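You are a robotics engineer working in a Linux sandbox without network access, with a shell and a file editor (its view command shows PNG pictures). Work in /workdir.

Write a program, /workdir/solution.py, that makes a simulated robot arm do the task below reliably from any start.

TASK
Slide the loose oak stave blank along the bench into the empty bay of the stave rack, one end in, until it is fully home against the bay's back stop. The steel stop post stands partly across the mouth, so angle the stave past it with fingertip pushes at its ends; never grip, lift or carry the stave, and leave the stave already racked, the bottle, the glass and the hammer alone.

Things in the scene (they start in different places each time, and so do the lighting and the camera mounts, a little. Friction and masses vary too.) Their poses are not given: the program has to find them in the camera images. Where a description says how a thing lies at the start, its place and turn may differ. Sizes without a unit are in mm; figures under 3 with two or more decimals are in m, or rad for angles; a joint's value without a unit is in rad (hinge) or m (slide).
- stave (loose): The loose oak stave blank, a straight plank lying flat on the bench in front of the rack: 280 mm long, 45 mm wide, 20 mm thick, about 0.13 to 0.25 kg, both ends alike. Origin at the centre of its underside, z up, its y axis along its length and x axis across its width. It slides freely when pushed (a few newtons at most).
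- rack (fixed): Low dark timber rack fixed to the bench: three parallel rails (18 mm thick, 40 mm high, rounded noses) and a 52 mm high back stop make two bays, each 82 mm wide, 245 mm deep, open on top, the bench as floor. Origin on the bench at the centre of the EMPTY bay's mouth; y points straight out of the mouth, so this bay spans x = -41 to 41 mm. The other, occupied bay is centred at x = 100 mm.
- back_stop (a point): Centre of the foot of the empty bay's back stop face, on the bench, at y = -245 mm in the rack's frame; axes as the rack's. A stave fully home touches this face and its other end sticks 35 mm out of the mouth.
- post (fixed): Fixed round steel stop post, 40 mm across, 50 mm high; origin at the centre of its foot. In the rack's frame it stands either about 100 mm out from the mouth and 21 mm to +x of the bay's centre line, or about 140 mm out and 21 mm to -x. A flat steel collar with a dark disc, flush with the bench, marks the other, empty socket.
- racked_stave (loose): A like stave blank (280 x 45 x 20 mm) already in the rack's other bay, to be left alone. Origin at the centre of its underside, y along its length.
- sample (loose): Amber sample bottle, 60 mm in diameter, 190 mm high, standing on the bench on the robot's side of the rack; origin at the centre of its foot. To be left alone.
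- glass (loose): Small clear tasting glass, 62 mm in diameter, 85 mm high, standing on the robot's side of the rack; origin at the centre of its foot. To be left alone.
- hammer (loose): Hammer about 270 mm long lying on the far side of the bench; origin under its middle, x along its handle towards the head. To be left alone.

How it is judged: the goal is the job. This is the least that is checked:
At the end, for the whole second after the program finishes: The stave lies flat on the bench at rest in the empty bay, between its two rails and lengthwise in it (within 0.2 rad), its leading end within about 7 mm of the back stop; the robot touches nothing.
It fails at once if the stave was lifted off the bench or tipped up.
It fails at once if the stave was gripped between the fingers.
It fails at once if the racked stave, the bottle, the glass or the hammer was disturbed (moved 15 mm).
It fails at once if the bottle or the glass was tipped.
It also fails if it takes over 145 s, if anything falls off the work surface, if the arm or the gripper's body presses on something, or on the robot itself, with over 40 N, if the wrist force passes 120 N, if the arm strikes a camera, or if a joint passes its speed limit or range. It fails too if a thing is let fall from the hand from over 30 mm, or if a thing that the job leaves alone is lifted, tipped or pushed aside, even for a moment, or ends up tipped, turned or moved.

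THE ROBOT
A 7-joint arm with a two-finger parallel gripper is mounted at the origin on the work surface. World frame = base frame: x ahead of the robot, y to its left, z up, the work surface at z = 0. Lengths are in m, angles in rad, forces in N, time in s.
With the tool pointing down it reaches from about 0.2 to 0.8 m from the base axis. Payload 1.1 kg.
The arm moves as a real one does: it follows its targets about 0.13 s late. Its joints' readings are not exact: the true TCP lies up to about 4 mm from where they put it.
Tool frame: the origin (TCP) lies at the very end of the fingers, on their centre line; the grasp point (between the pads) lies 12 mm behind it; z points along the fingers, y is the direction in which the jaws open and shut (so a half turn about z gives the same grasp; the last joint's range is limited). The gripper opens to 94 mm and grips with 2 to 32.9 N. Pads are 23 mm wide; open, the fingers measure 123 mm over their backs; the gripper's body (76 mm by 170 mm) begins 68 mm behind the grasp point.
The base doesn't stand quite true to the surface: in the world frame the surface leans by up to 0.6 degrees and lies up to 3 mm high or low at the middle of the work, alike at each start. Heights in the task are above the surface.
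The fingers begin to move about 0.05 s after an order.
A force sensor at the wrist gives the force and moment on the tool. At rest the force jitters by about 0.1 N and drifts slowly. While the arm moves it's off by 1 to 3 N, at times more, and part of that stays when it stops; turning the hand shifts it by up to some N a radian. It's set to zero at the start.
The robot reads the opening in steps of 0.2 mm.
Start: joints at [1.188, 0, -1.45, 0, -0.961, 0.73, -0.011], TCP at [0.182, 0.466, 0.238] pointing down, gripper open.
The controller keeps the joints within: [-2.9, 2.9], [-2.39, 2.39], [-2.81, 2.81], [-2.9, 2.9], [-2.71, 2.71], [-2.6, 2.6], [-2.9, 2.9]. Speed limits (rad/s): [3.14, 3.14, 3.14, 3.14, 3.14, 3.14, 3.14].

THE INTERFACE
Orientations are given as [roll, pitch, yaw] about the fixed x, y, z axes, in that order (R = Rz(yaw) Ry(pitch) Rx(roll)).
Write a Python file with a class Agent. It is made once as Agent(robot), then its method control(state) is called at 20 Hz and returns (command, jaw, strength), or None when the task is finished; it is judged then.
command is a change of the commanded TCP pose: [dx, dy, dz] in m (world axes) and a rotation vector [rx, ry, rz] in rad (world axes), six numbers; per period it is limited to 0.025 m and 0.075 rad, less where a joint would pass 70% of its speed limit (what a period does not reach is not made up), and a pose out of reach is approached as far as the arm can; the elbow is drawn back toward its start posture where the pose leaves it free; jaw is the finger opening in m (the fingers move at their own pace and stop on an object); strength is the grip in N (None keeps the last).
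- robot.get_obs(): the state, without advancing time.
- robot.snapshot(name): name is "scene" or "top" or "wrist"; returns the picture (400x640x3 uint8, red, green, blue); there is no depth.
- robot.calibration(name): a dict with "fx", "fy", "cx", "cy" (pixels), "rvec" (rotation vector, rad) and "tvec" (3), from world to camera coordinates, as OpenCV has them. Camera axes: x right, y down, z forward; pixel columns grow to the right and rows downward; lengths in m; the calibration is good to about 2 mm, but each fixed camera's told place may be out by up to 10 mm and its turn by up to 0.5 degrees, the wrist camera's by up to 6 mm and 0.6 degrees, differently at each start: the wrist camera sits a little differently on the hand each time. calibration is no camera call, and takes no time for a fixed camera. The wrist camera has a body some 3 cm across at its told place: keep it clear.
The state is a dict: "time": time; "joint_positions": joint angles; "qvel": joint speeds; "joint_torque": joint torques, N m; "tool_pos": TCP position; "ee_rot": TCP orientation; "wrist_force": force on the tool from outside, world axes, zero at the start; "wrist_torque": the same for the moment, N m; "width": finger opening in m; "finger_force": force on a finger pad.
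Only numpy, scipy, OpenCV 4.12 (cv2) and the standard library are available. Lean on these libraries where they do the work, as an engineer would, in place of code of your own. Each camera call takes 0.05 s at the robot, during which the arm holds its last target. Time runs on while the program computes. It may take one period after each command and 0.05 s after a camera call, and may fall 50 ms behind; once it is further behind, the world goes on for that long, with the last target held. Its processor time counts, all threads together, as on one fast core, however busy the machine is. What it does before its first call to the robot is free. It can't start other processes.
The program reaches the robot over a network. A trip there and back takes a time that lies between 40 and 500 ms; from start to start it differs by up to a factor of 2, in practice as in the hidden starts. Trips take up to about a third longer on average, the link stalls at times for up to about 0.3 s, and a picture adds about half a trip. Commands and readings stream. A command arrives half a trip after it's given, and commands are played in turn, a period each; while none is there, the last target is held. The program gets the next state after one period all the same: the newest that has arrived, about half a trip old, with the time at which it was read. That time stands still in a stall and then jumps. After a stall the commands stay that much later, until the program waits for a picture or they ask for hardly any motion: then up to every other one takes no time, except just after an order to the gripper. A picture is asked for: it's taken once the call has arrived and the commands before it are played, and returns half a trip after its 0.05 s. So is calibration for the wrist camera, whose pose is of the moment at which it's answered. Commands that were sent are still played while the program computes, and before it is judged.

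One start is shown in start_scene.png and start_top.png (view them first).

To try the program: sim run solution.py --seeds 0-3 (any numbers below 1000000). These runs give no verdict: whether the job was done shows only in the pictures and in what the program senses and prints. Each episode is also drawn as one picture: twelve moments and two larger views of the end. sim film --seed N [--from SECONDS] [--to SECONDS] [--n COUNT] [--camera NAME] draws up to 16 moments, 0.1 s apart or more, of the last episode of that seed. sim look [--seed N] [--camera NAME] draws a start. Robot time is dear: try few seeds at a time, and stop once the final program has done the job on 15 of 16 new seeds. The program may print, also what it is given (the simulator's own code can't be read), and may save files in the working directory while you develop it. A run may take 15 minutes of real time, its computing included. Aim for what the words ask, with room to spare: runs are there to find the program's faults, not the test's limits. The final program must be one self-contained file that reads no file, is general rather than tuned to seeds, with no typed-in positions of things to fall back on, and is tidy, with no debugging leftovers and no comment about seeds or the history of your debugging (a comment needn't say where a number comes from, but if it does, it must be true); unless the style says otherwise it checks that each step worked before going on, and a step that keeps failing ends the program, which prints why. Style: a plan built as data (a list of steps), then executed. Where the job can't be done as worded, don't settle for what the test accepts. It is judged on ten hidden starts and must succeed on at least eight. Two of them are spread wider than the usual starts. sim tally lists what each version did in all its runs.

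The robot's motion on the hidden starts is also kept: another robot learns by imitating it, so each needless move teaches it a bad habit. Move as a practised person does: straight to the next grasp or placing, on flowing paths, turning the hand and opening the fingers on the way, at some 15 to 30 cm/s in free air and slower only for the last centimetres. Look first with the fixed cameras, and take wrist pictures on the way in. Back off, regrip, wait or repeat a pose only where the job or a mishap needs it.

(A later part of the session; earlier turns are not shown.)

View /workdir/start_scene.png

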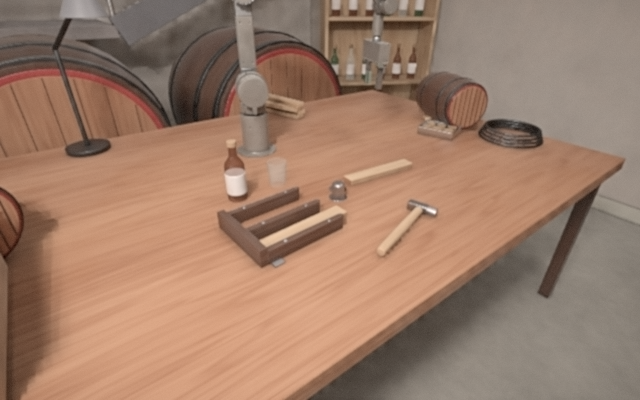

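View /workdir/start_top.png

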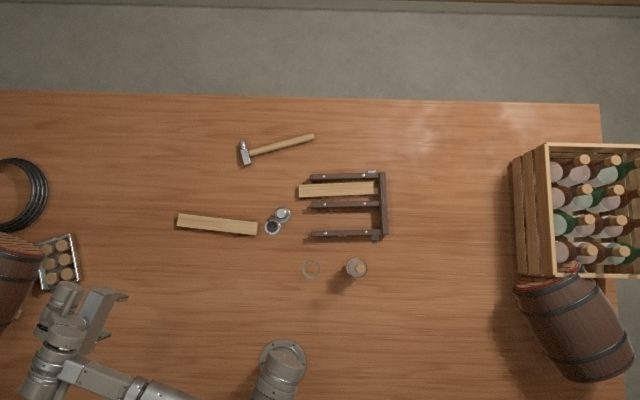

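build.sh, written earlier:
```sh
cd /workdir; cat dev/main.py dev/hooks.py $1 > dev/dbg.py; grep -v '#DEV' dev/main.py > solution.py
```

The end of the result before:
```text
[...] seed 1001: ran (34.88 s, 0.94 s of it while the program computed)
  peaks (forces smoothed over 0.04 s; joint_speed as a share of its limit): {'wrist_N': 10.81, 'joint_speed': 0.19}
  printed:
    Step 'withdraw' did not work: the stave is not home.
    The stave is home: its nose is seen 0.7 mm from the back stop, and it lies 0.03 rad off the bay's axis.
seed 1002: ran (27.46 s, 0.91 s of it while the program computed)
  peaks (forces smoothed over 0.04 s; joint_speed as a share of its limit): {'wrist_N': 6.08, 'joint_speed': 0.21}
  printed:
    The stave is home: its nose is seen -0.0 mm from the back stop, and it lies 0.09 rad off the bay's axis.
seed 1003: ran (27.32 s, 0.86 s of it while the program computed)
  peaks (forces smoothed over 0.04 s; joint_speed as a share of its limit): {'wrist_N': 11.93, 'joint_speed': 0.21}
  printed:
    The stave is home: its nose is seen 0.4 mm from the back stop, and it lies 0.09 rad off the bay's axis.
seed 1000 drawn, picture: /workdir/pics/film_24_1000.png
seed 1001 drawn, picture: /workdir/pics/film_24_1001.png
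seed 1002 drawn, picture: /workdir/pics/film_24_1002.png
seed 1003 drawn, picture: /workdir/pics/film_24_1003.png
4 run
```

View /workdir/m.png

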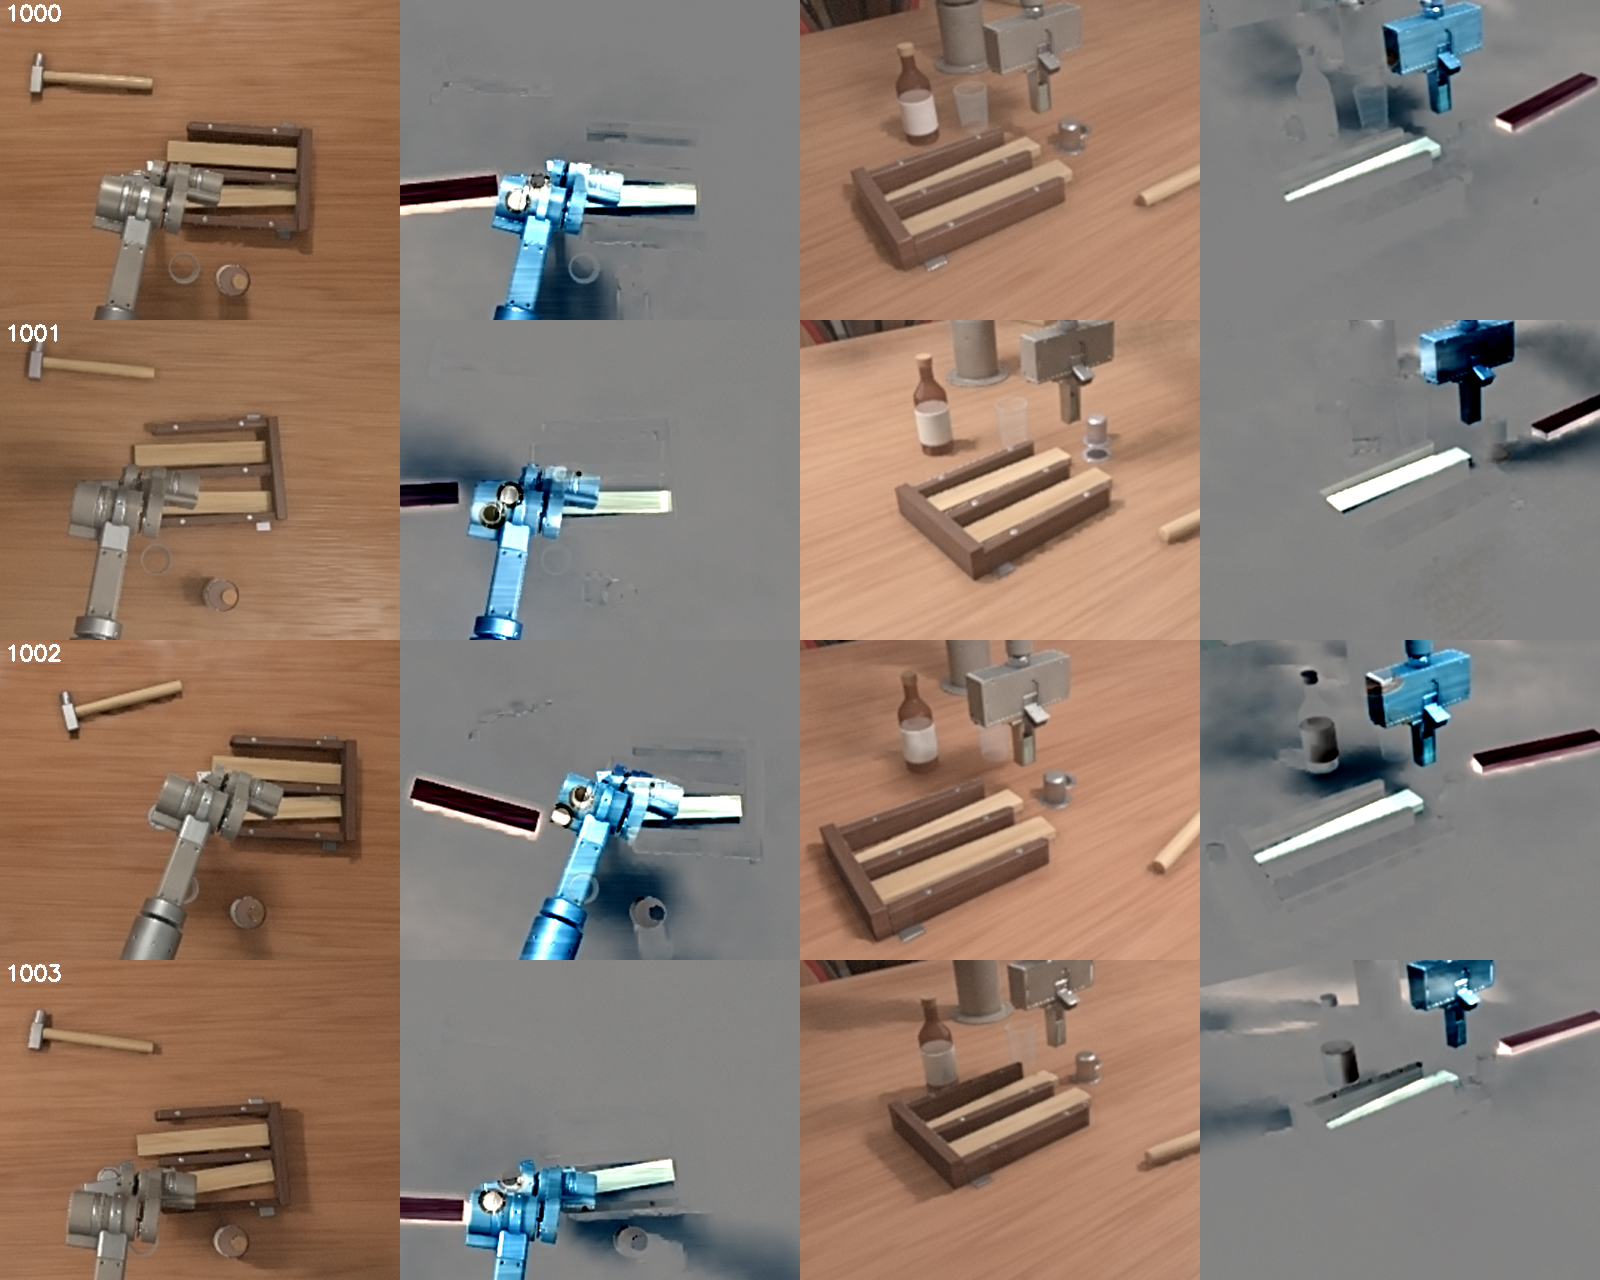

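```bash
cd /workdir; sim run dev/dbg.py --seeds 1001 | tee /tmp/o; f=$(grep -o 'data/run_.*pkl' /tmp/o); python3 dev/plot.py $f; cp m.png m2.png; sed -i 's/a\[340:740,380:1020\]/a[380:780,500:1140]/' dev/show.py; python3 dev/show.py $f
```

View /workdir/m.png

View /workdir/m2.png

```text
seed 1001: ran (34.88 s, 0.92 s of it while the program computed)
  peaks (forces smoothed over 0.04 s; joint_speed as a share of its limit): {'wrist_N': 10.03, 'joint_speed': 0.19}
  printed:
    rack [ 492.2 -125.5] 0.08 post [-21. 140.] glass [-126.   10. -202. -112.] nose [ 28.8 206.7] tail [ 31.7 486.7] ang -0.011
      2.3-  5.9 fly_in (-1,) Fmax 2.7 shift [-0.4  4.4] dang 0.007
      5.9-  7.5 swing ((-1, 1),) Fmax 1.9 
          top: nose [ 65.3 209.9] tail [ 20.2 486.3] ang 0.162 | err nose [-1.3  0.4] tail [0.2 0.4] tips [-44.  117.3] gap 72.2 145.7 seen 0.72
      7.5- 10.0 change_ends ((1,),) Fmax 1.8 
     10.0- 11.6 swing ((1,),) Fmax 1.2 
          top: nose [ 41.9 207.6] tail [ 87.4 483.9] ang -0.163 | err nose [-2.4 -2.6] tail [ 0.7 -2.6] tips [ -1.  167.1] gap 62.1 140.3 seen 0.85
     11.6- 13.4 get_behind () Fmax 1.7 
          top: nose [12.  29.2] tail [ 56.2 305.7] ang -0.159 | err nose [-3.1 -2.8] tail [-3.1 -2.8] tips [  3.  157.3] gap 7.5 31.0 seen 0.85
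     13.4- 16.8 slide (0.03,) Fmax 2.4 
     16.8- 21.0 seat () Fmax 4.4 
          top: nose [ -16.5 -238.1] tail [-6.  41.7] ang -0.037 | err nose [0.4 6.8] tail [-5.4  6.7] tips [  8.8 158.4] gap 10.6 51.1 seen 0.65
    Step 'withdraw' did not work: the stave is not home.
     22.8- 25.2 back_off () Fmax 5.8 
     25.2- 28.3 fly_in (1,) Fmax 2.2 shift [-0.2  4.1] dang 0.007
          top: nose [ -16.9 -241.2] tail [-7.1 38.6] ang -0.035 | err nose [1.1 2.1] tail [-4.4  2. ] tips [  4.8 162.4] gap 9.7 52.1 seen 0.66
     28.3- 30.1 get_behind () Fmax 1.6 
     30.1- 31.8 seat () Fmax 8.9 
          top: nose [ -16.2 -244.3] tail [-7.7 35.6] ang -0.030 | err nose [0.7 0.7] tail [-0.5  0.7] tips [  0.6 161.8] gap 9.4 52.7 seen 0.65
    The stave is home: its nose is seen 0.7 mm from the back stop, and it lies 0.03 rad off the bay's axis.
     31.8- 33.3 withdraw () Fmax 0.8 
    data/run_339134.pkl
seed 1001 drawn, picture: /workdir/pics/film_25_1001.png
1 run
4.962189643774764 0.000492
```

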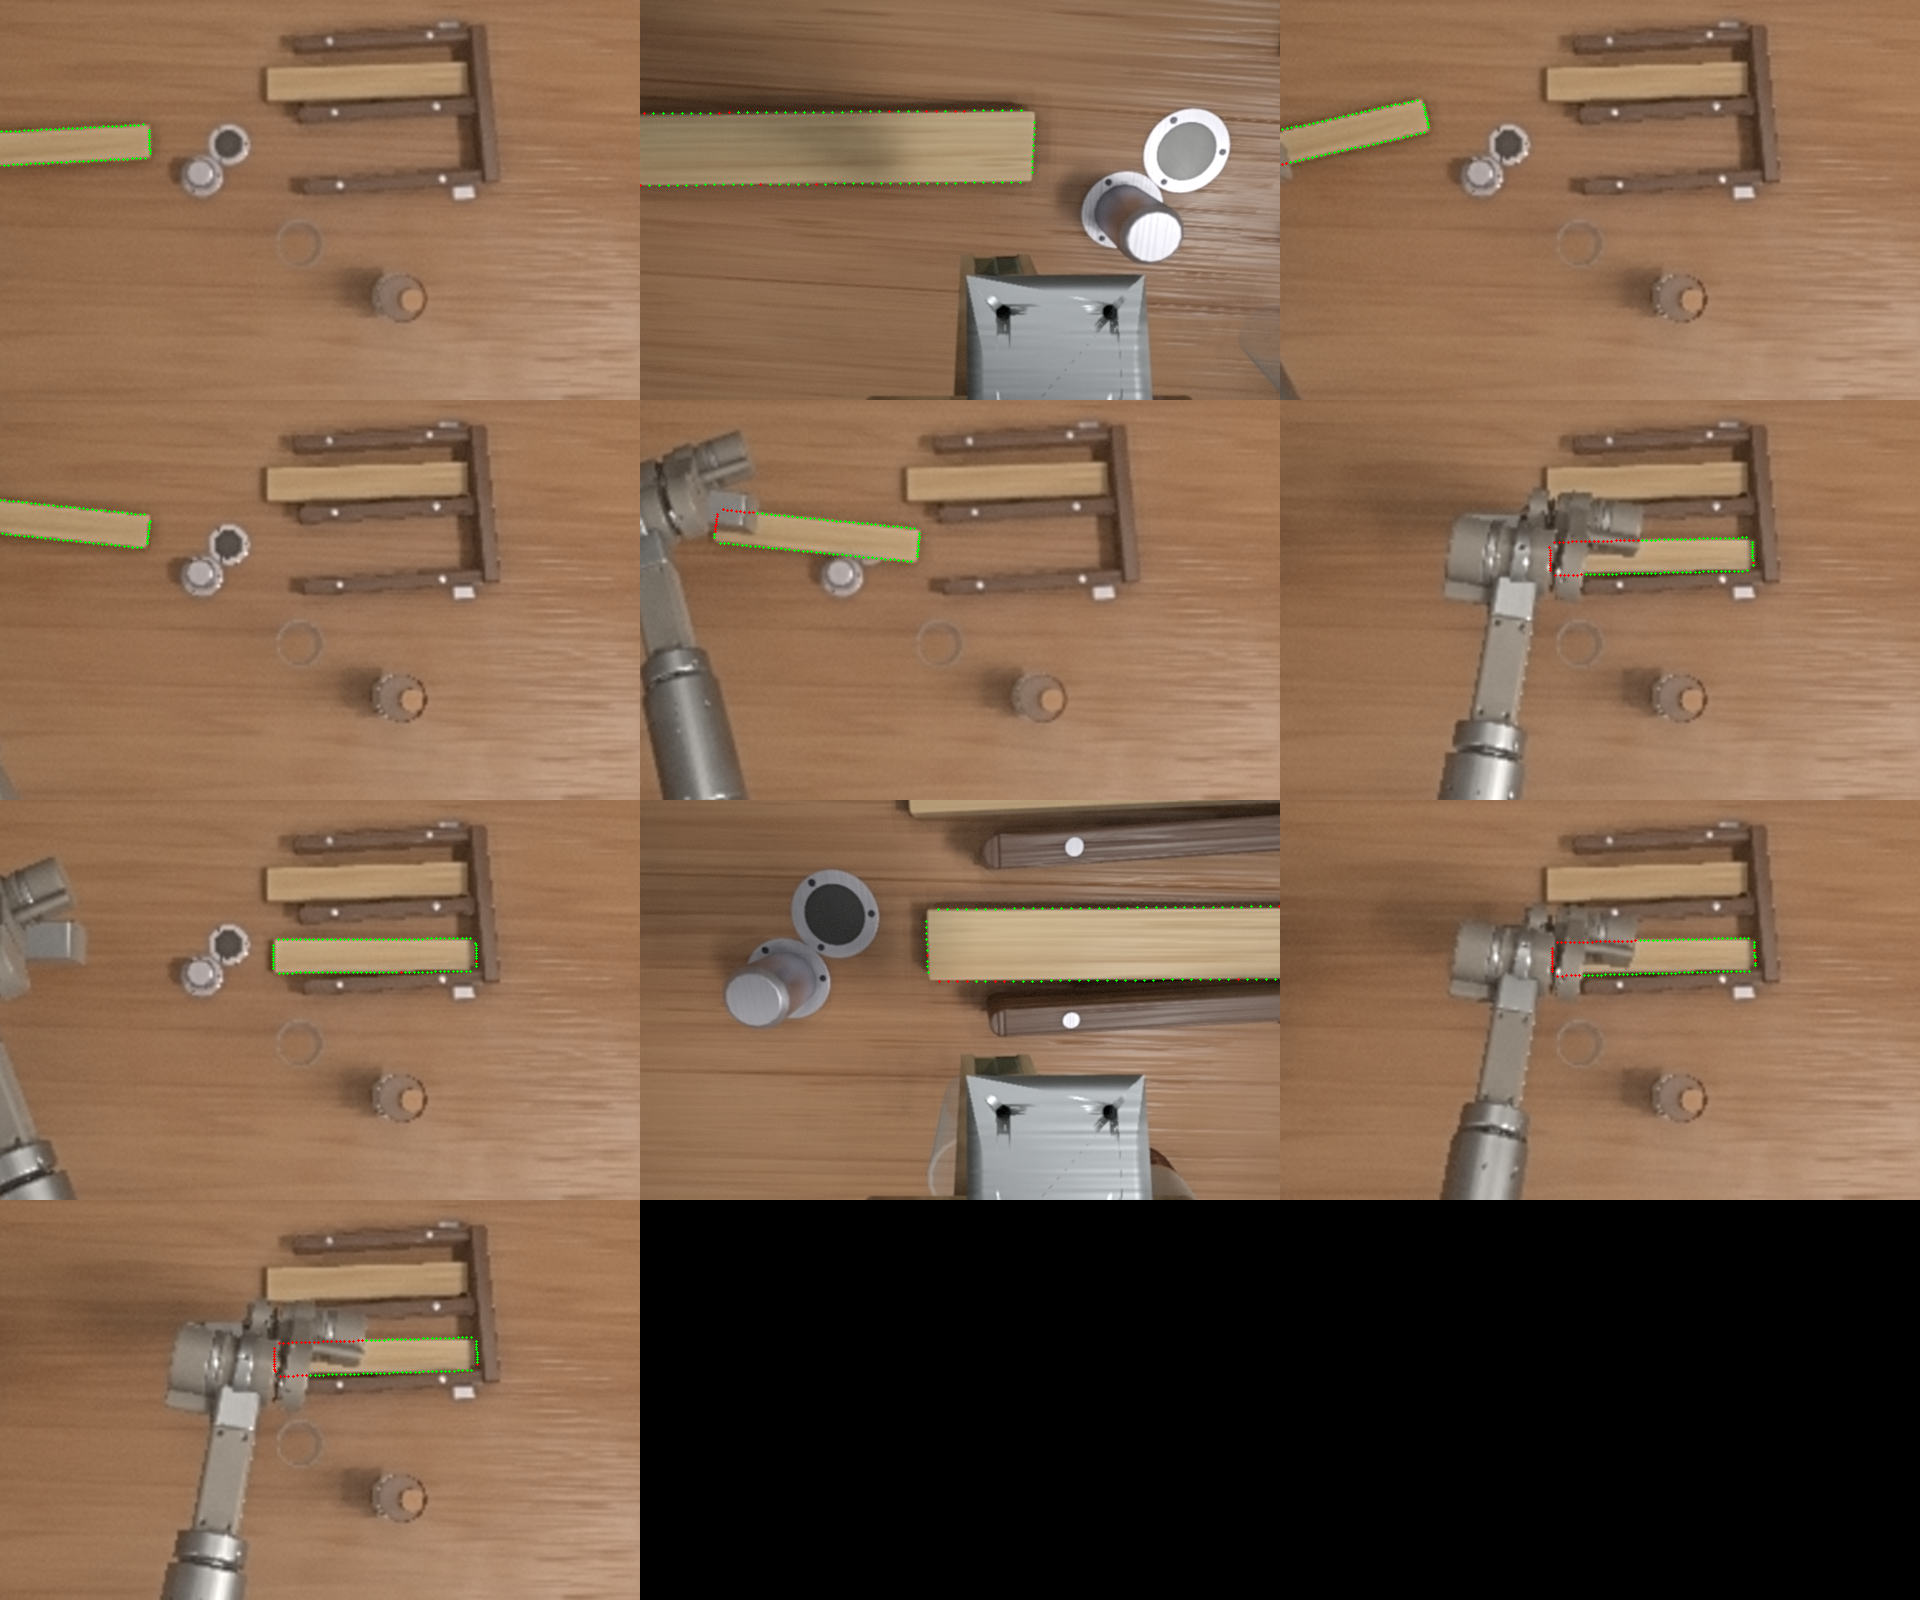

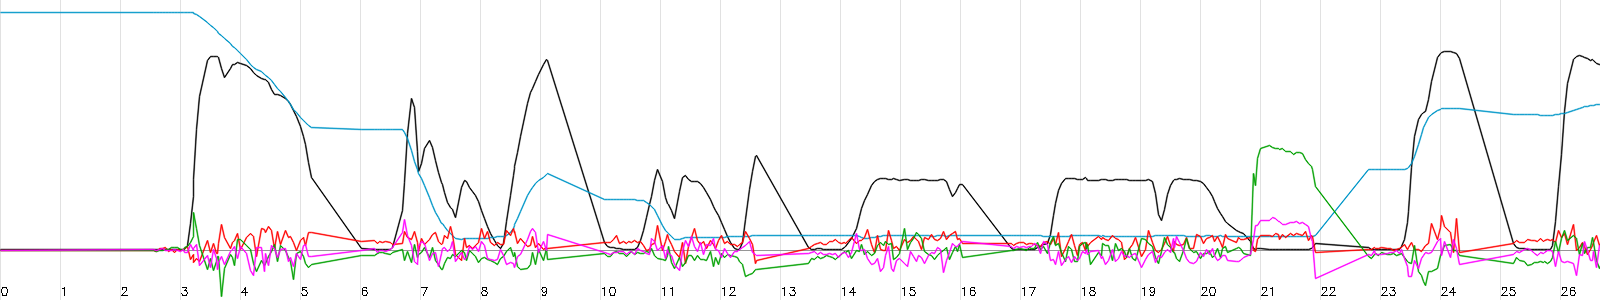

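```bash
cd /workdir; PYTHONPATH=dev python3 - <<'E'
from ed import *
block("            if (self.arm.force() - sliding_force)","    def back_off",'''            if (self.arm.force() - sliding_force)[:2] @ self.rack.axes[1] > SEAT_FORCE:
                break
            path = []
        else:
            raise Setback("the back stop was not felt")
        early = self.stave.inner(self.rack.inner(self.arm.measured()[:2]))[1] - self.contact[1]
        if early > 0.005:
            raise Setback("the stave stuck short of the back stop")
        print(f"Felt the back stop {1000 * abs(early):.1f} mm from where it was expected.")

    def withdraw(self):
        """Ease off level, so as not to lift the tail, then rise and check the stave."""
        eased, _ = self.way_up(self.fingertips() + (0, STANDOFF))
        low, high = self.way_up(self.fingertips() + (0, 1.4 * STANDOFF))
        eased[6] = 1.5 * SEAT_SPEED
        yield from self.arm.follow([eased, *rounded([eased, low, low, high, high])], guarded=False)
        self.look_from_top()
        # The back stop can shade the last centimetre of the nose.
        nose = self.stave.outer((0, -HALF_LENGTH))
        if nose[1] + BAY_DEPTH > 0.012 or abs(nose[0]) > BAY_HALF_WIDTH:
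            raise Setback("the stave is not home")
        print(f"The stave is home, {abs(self.stave.angle):.2f} rad off the bay's axis.")

''')
block("    def way_up","    def hop_to",'''    def way_up(self, point):
        """Waypoints at a point of the stave's frame, level and high, without turning the hand."""
        way = np.array([self.hand_at(point, HOP_HEIGHT, v) for v in (PUSH_SPEED, AIR_SPEED)])
        way[0, 2], way[:, 3:6] = self.arm.target[2], self.arm.target[3:6]
        return way

''')
save()
E
sh dev/build.sh && sim run solution.py --seeds 2000-2003;  python3 dev/cmp.py 2000 2001 2002 2003
```

View /workdir/m.png

```text
unused: [] long: []
seed 2000: ran (24.73 s, 0.84 s of it while the program computed)
  peaks (forces smoothed over 0.04 s; joint_speed as a share of its limit): {'wrist_N': 7.81, 'joint_speed': 0.2}
  printed:
    Felt the back stop 1.2 mm from where it was expected.
    The stave is home, 0.05 rad off the bay's axis.
seed 2001: ran (24.97 s, 0.89 s of it while the program computed)
  peaks (forces smoothed over 0.04 s; joint_speed as a share of its limit): {'wrist_N': 8.63, 'joint_speed': 0.19}
  printed:
    Felt the back stop 2.0 mm from where it was expected.
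    The stave is home, 0.05 rad off the bay's axis.
seed 2002: ran (23.07 s, 0.82 s of it while the program computed)
  peaks (forces smoothed over 0.04 s; joint_speed as a share of its limit): {'wrist_N': 6.64, 'joint_speed': 0.22}
  printed:
    Felt the back stop 0.1 mm from where it was expected.
    The stave is home, 0.09 rad off the bay's axis.
seed 2003: ran (25.72 s, 0.84 s of it while the program computed)
  peaks (forces smoothed over 0.04 s; joint_speed as a share of its limit): {'wrist_N': 7.07, 'joint_speed': 0.21}
  printed:
    Felt the back stop 0.1 mm from where it was expected.
    The stave is home, 0.09 rad off the bay's axis.
seed 2000 drawn, picture: /workdir/pics/film_29_2000.png
seed 2001 drawn, picture: /workdir/pics/film_29_2001.png
seed 2002 drawn, picture: /workdir/pics/film_29_2002.png
seed 2003 drawn, picture: /workdir/pics/film_29_2003.png
4 run
```

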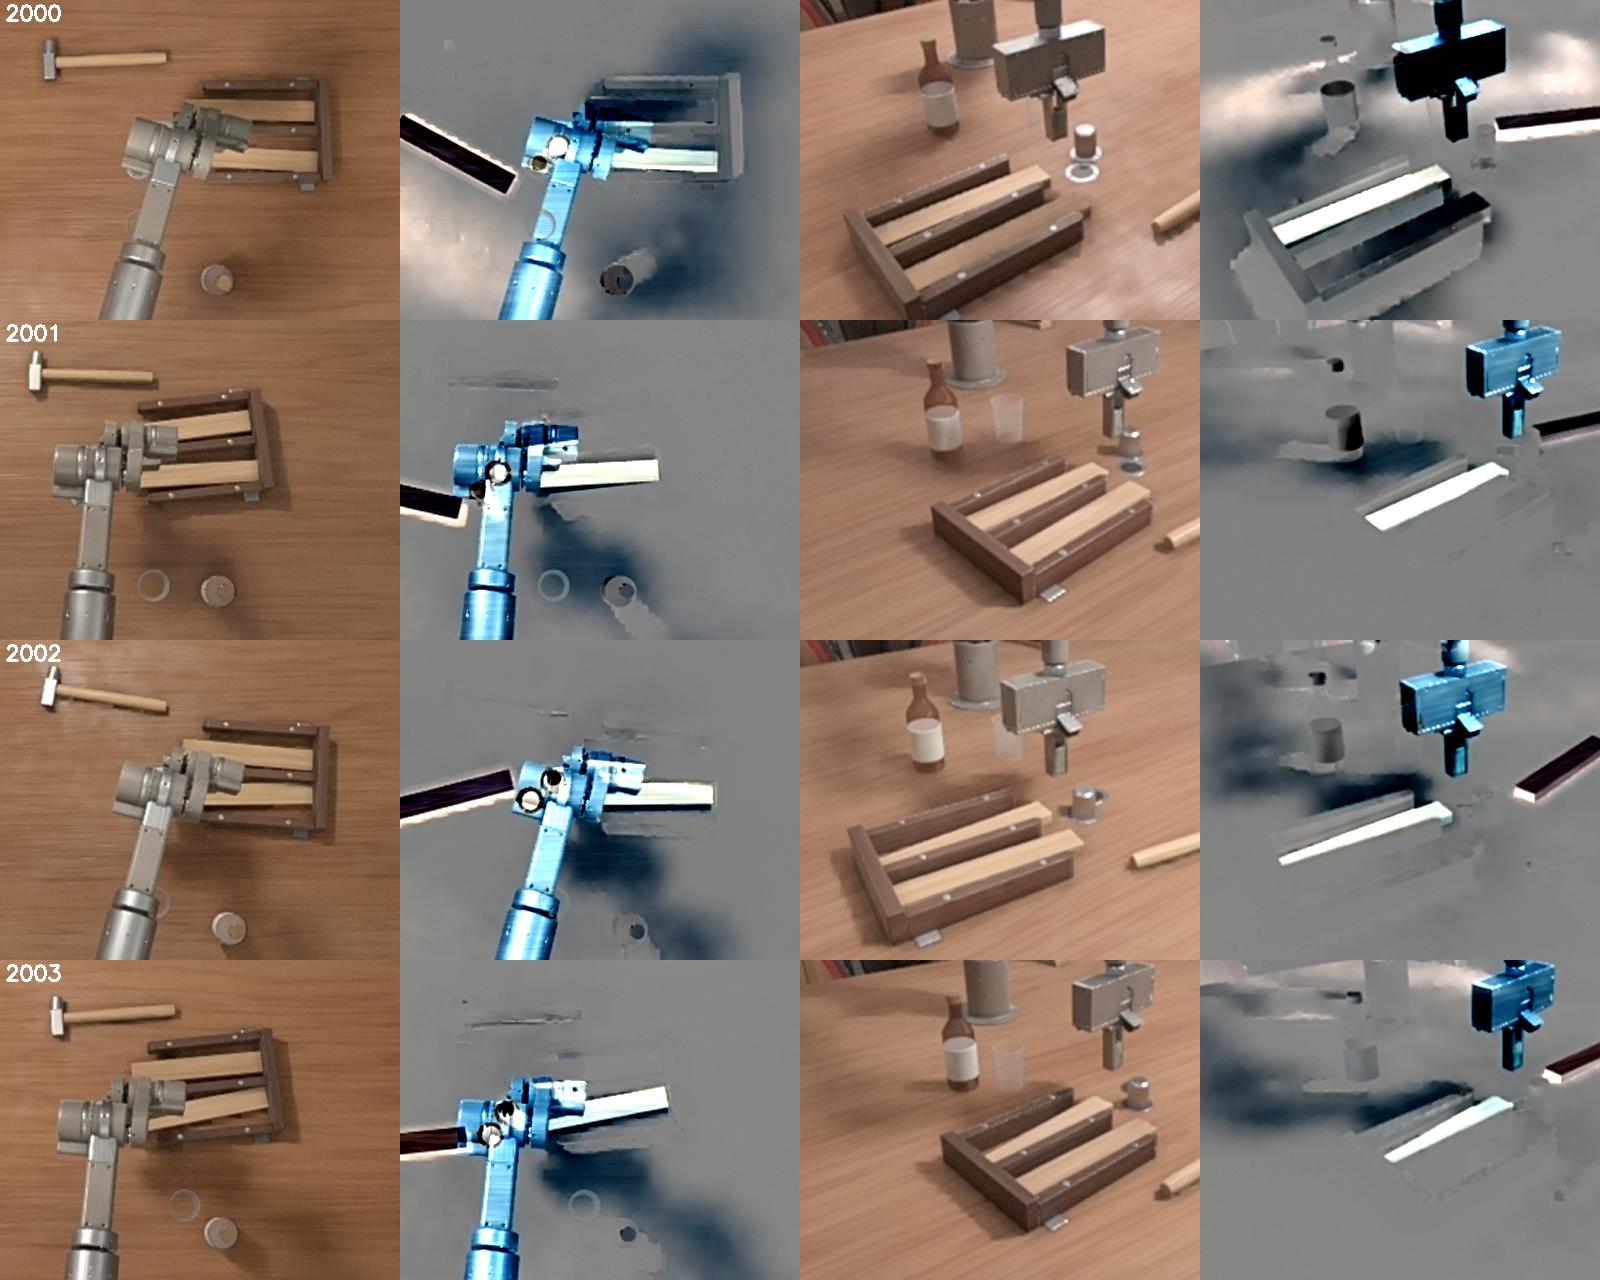

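```bash
cd /workdir; sim run solution.py --seeds 2004-2009 | grep -v drawn;  python3 dev/cmp.py $(seq 2004 2009)
```

View /workdir/m.png

```text
seed 2004: ran (24.31 s, 0.8 s of it while the program computed)
  peaks (forces smoothed over 0.04 s; joint_speed as a share of its limit): {'wrist_N': 5.85, 'joint_speed': 0.25}
  printed:
    Felt the back stop 0.2 mm from where it was expected.
    The stave is home, 0.09 rad off the bay's axis.
seed 2005: ran (26.75 s, 0.91 s of it while the program computed)
  peaks (forces smoothed over 0.04 s; joint_speed as a share of its limit): {'wrist_N': 10.43, 'joint_speed': 0.18}
  printed:
    Felt the back stop 1.9 mm from where it was expected.
    The stave is home, 0.06 rad off the bay's axis.
seed 2006: ran (23.57 s, 0.82 s of it while the program computed)
  peaks (forces smoothed over 0.04 s; joint_speed as a share of its limit): {'wrist_N': 5.71, 'joint_speed': 0.22}
  printed:
    Felt the back stop 1.6 mm from where it was expected.
    The stave is home, 0.10 rad off the bay's axis.
seed 2007: ran (24.24 s, 0.92 s of it while the program computed)
  peaks (forces smoothed over 0.04 s; joint_speed as a share of its limit): {'wrist_N': 9.27, 'joint_speed': 0.2}
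  printed:
    Felt the back stop 0.0 mm from where it was expected.
    The stave is home, 0.06 rad off the bay's axis.
seed 2008: ran (27.03 s, 0.74 s of it while the program computed)
  peaks (forces smoothed over 0.04 s; joint_speed as a share of its limit): {'wrist_N': 12.28, 'joint_speed': 0.23}
  printed:
    Felt the back stop 2.9 mm from where it was expected.
    The stave is home, 0.09 rad off the bay's axis.
seed 2009: ran (23.88 s, 0.78 s of it while the program computed)
  peaks (forces smoothed over 0.04 s; joint_speed as a share of its limit): {'wrist_N': 6.73, 'joint_speed': 0.22}
  printed:
    Felt the back stop 0.1 mm from where it was expected.
    The stave is home, 0.09 rad off the bay's axis.
6 run
```

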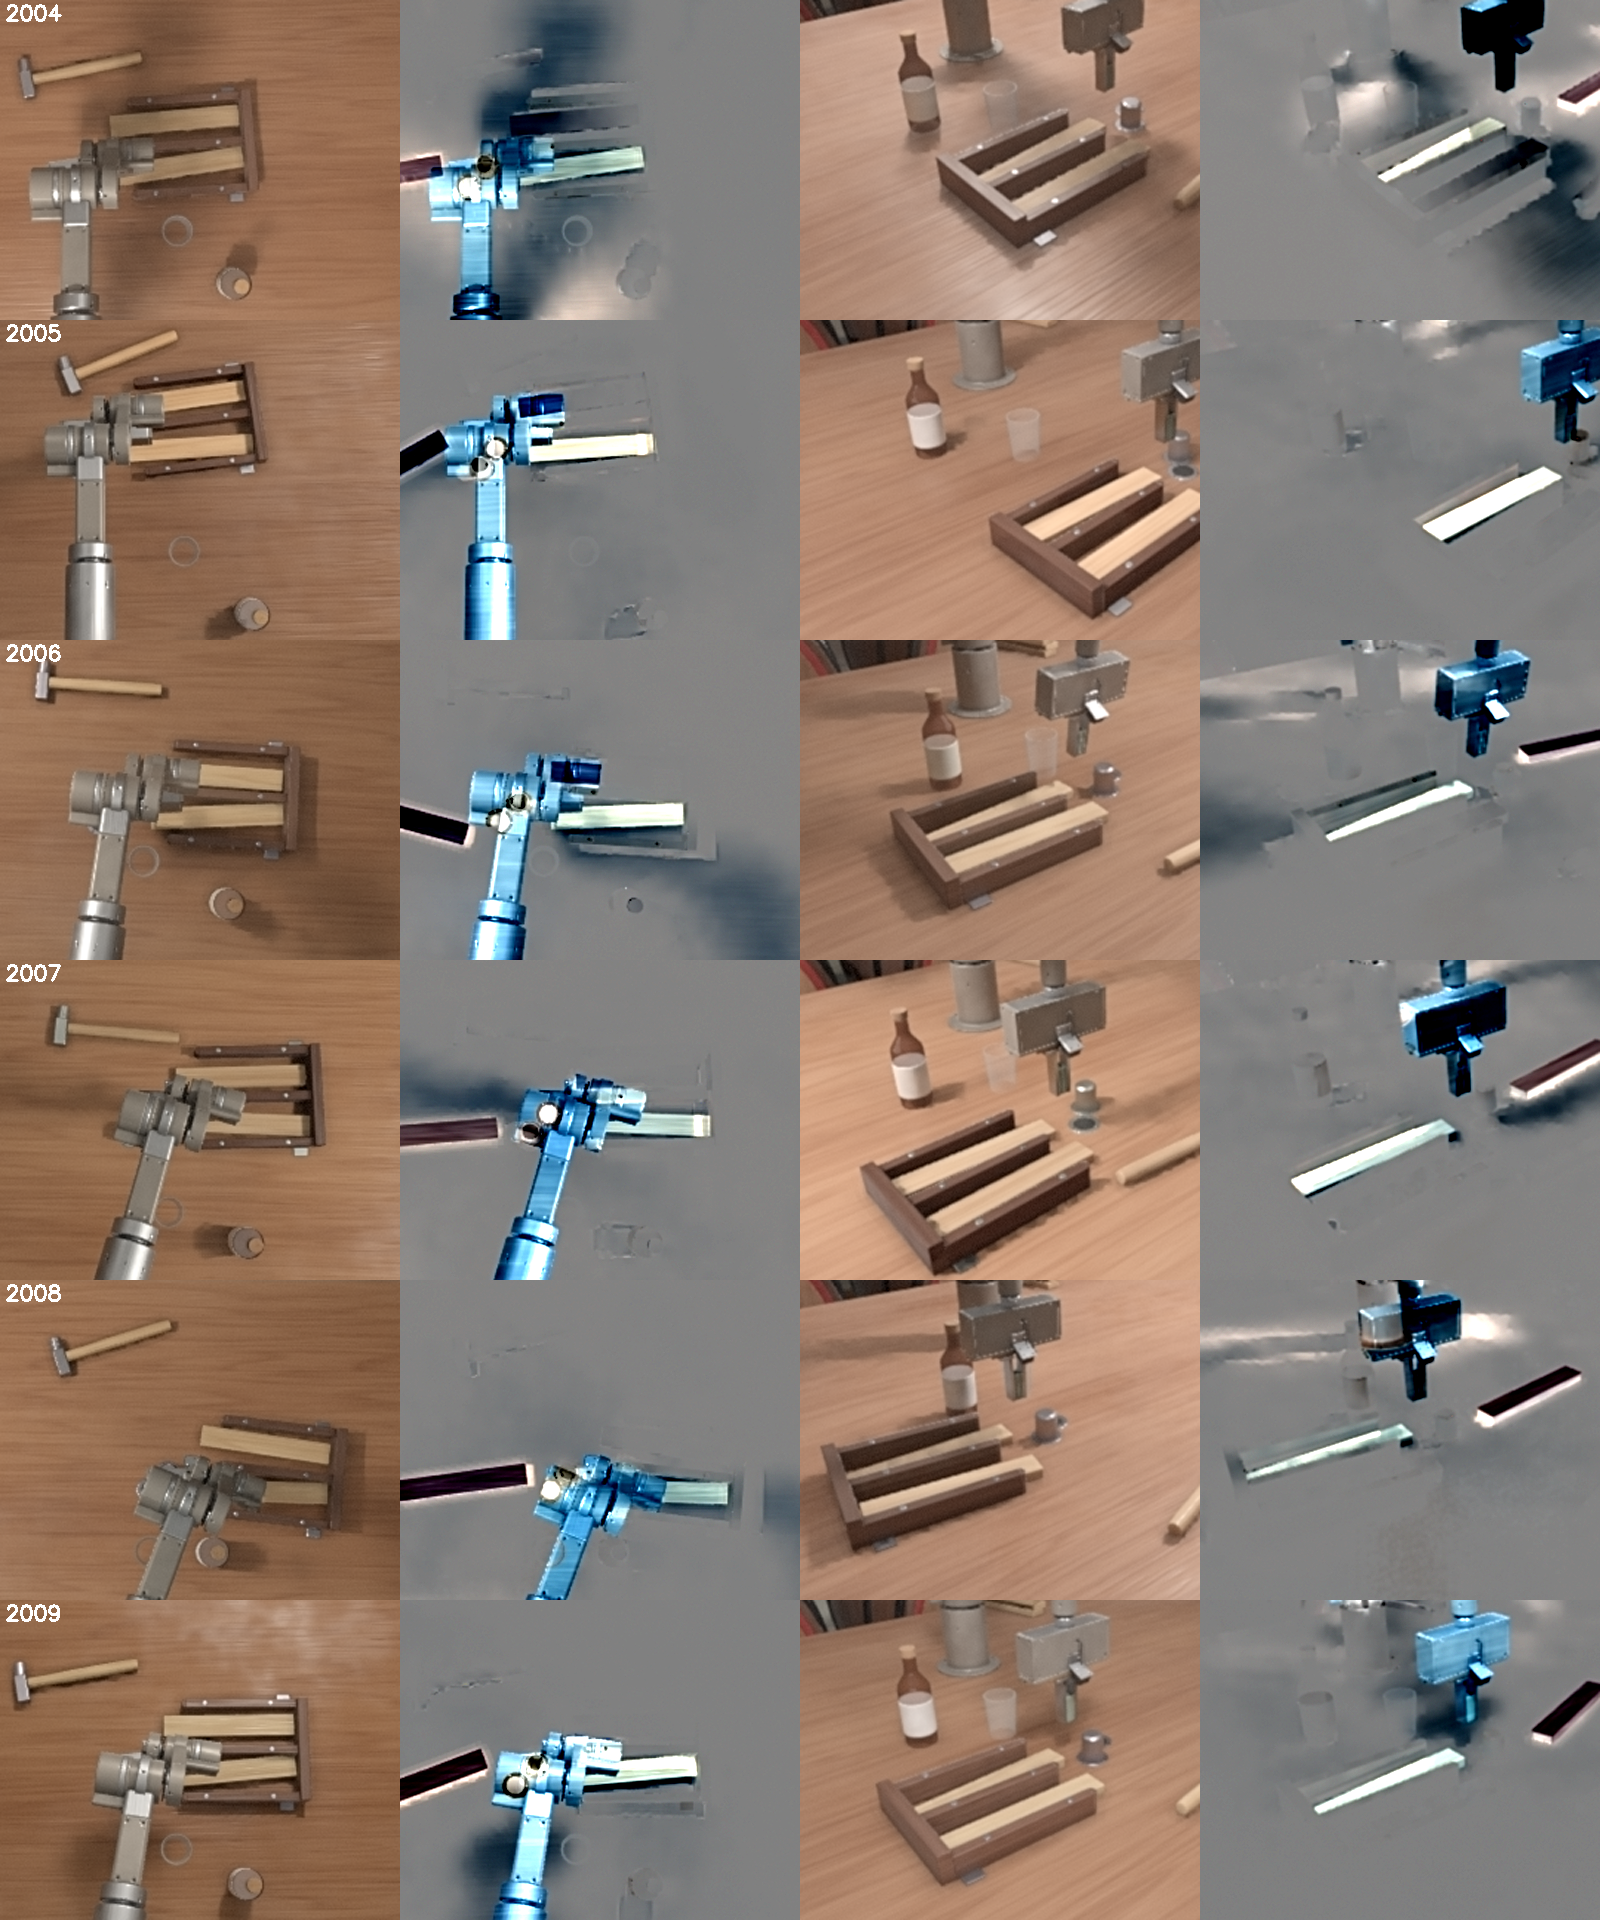

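```bash
cd /workdir; sim run solution.py --seeds 2010-2015 | grep -v drawn;  python3 dev/cmp.py $(seq 2010 2015); sim tally; grep -nE "DEV|seed|open\(|pickle" solution.py; wc -l solution.py
```

View /workdir/m.png

```text
seed 2010: ran (26.28 s, 0.88 s of it while the program computed)
  peaks (forces smoothed over 0.04 s; joint_speed as a share of its limit): {'wrist_N': 6.23, 'joint_speed': 0.2}
  printed:
    Felt the back stop 0.3 mm from where it was expected.
    The stave is home, 0.04 rad off the bay's axis.
seed 2011: ran (37.68 s, 0.99 s of it while the program computed)
  peaks (forces smoothed over 0.04 s; joint_speed as a share of its limit): {'wrist_N': 18.57, 'joint_speed': 0.18}
  printed:
    Felt the back stop 1.1 mm from where it was expected.
    Step 'withdraw' did not work: the stave is not home.
    Felt the back stop 4.8 mm from where it was expected.
    The stave is home, 0.05 rad off the bay's axis.
seed 2012: ran (24.63 s, 0.88 s of it while the program computed)
  peaks (forces smoothed over 0.04 s; joint_speed as a share of its limit): {'wrist_N': 10.91, 'joint_speed': 0.2}
  printed:
    Felt the back stop 0.6 mm from where it was expected.
    The stave is home, 0.06 rad off the bay's axis.
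seed 2013: ran (23.47 s, 0.85 s of it while the program computed)
  peaks (forces smoothed over 0.04 s; joint_speed as a share of its limit): {'wrist_N': 9.43, 'joint_speed': 0.23}
  printed:
    Felt the back stop 0.5 mm from where it was expected.
    The stave is home, 0.10 rad off the bay's axis.
seed 2014: ran (26.7 s, 0.85 s of it while the program computed)
  peaks (forces smoothed over 0.04 s; joint_speed as a share of its limit): {'wrist_N': 5.26, 'joint_speed': 0.28}
  printed:
    Felt the back stop 0.4 mm from where it was expected.
    The stave is home, 0.08 rad off the bay's axis.
seed 2015: ran (23.76 s, 0.82 s of it while the program computed)
  peaks (forces smoothed over 0.04 s; joint_speed as a share of its limit): {'wrist_N': 7.62, 'joint_speed': 0.19}
  printed:
    Felt the back stop 1.0 mm from where it was expected.
    The stave is home, 0.05 rad off the bay's axis.
6 run
version 1, dev/probe0.py: 2 runs, on seeds 0-1; peak wrist force 0 N, highest fall 0 mm, largest shift of a thing to be left alone 0 mm
version 2, dev/dbg.py: 2 runs, on seeds 6-7; peak wrist force 6 N, highest fall 0 mm, largest shift of a thing to be left alone 0 mm
version 3, dev/dbg.py: 3 runs, on seeds 7-9; peak wrist force 31 N, highest fall 0 mm, largest shift of a thing to be left alone 0 mm
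version 4, dev/dbg.py: 2 runs, on seeds 24,65; peak wrist force 25 N, highest fall 0 mm, largest shift of a thing to be left alone 0 mm
version 5, dev/dbg.py: 4 runs, on seeds 3-6; peak wrist force 1 N, highest fall 0 mm, largest shift of a thing to be left alone 0 mm
version 6, dev/dbg.py: 3 runs, on seeds 3-5; peak wrist force 10 N, highest fall 0 mm, largest shift of a thing to be left alone 0 mm
version 7, dev/dbg.py: 3 runs, on seeds 92,111,183; peak wrist force 14 N, highest fall 2 mm, largest shift of a thing to be left alone 0 mm
version 8, dev/dbg.py: 1 runs, on seeds 59; peak wrist force 11 N, highest fall 1 mm, largest shift of a thing to be left alone 0 mm
version 9, solution.py: 4 runs, on seeds 1000-1003; peak wrist force 12 N, highest fall 0 mm, largest shift of a thing to be left alone 0 mm
version 10, dev/dbg.py: 1 runs, on seeds 1001; peak wrist force 10 N, highest fall 0 mm, largest shift of a thing to be left alone 0 mm
version 11, solution.py as it stands: 16 runs, on seeds 2000-2015; peak wrist force 19 N, highest fall 0 mm, largest shift of a thing to be left alone 0 mm
861 solution.py
```

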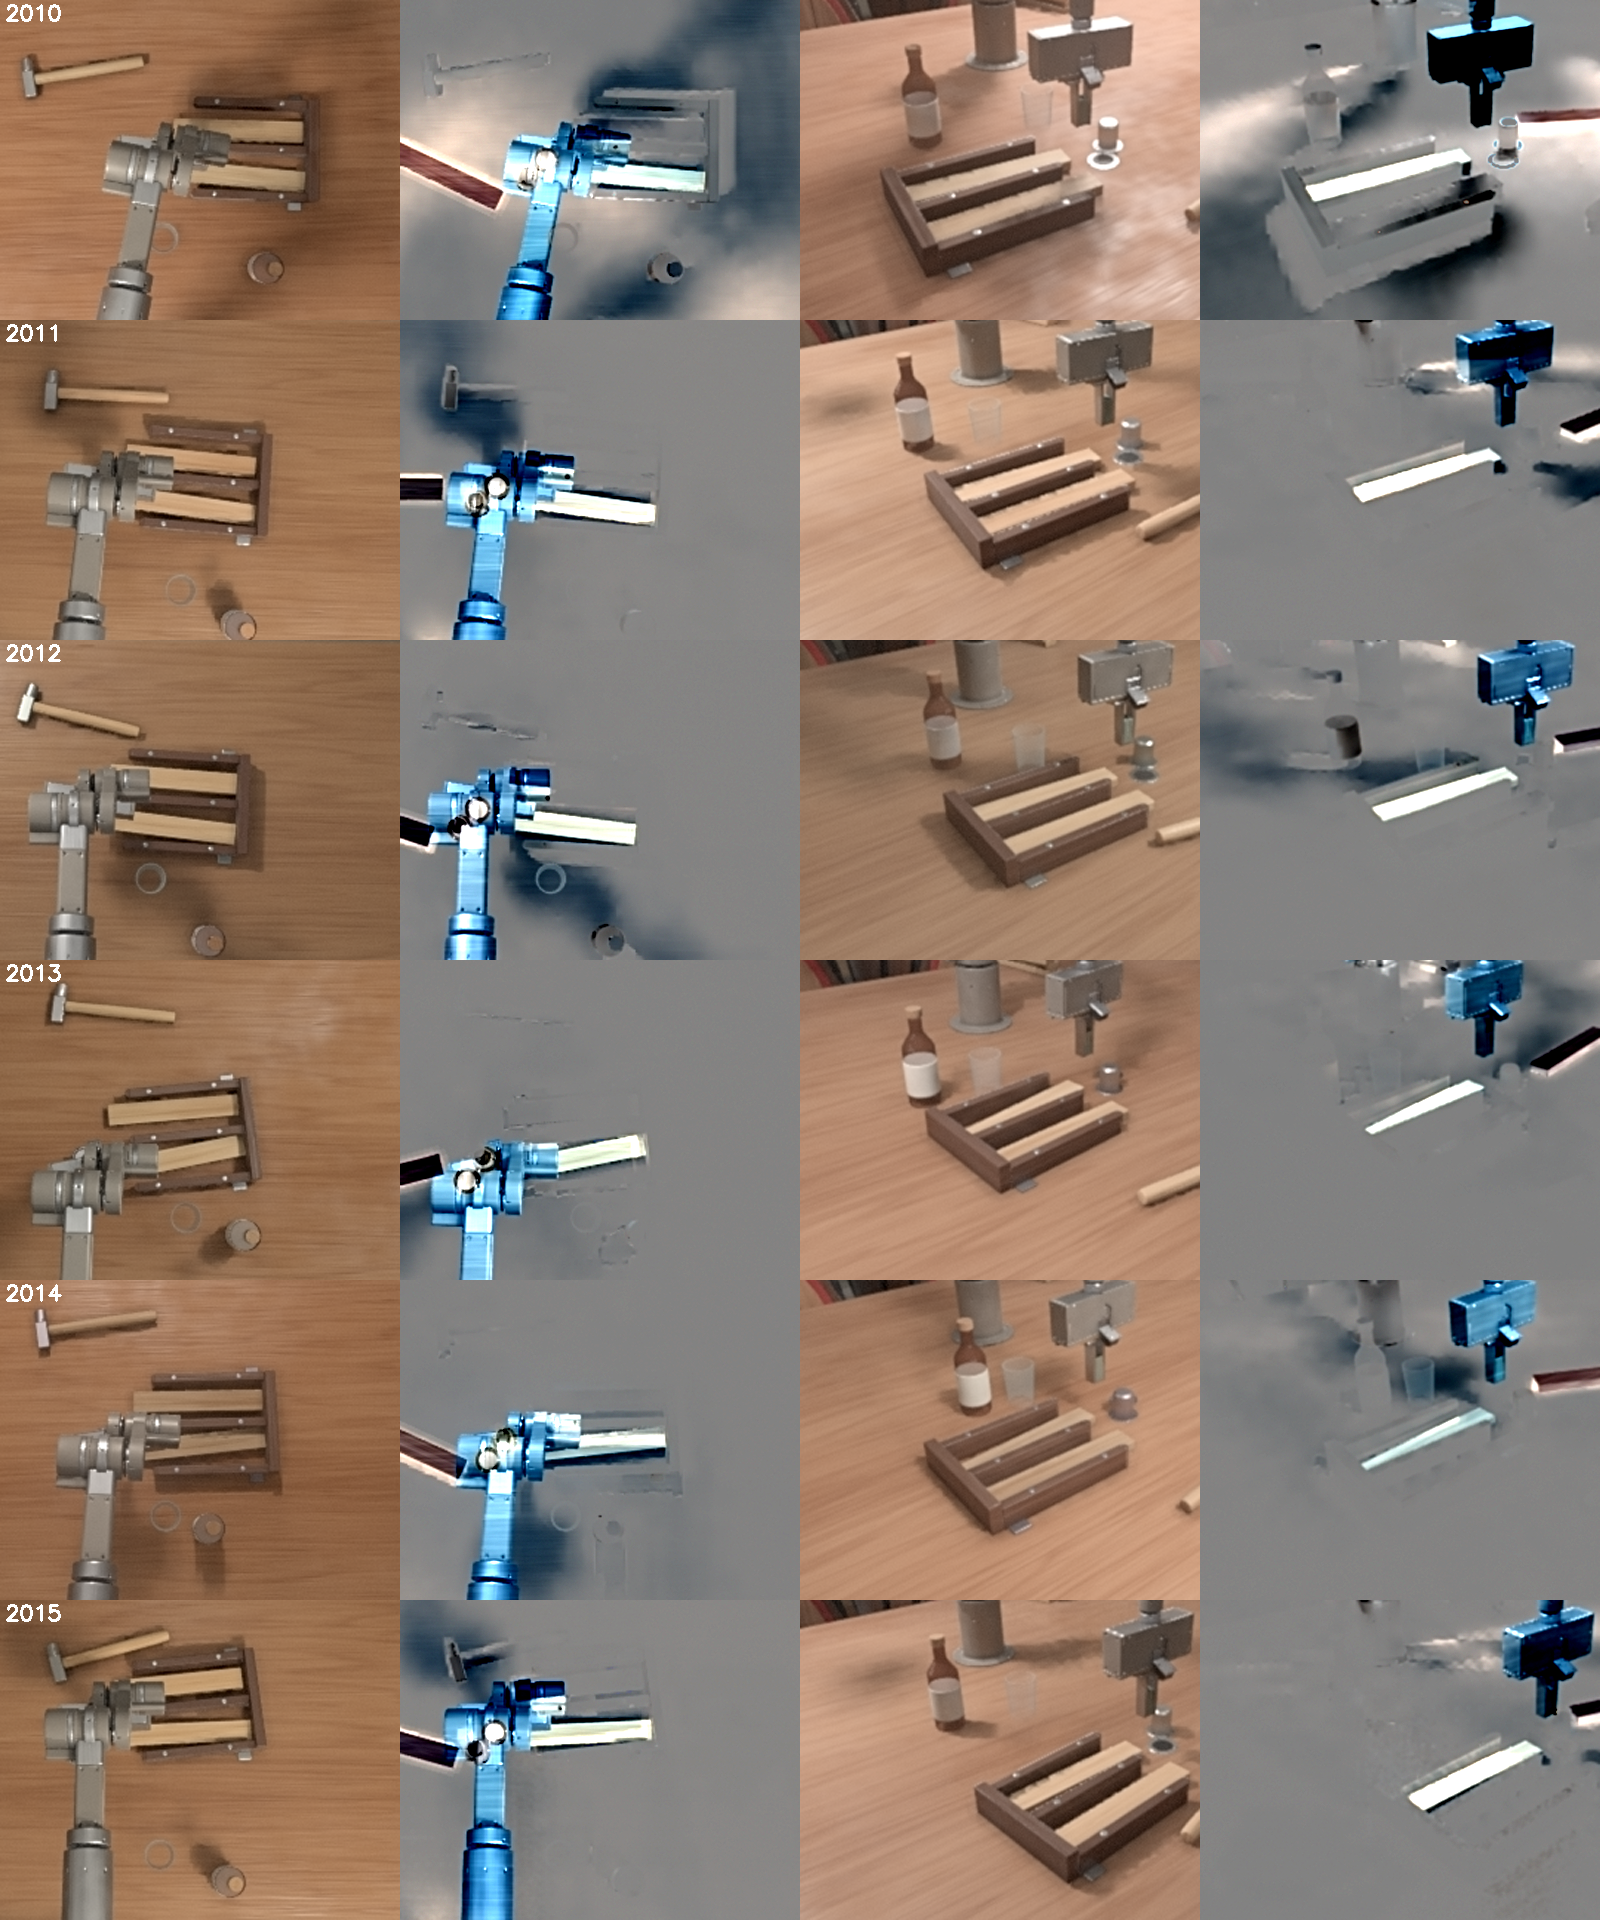

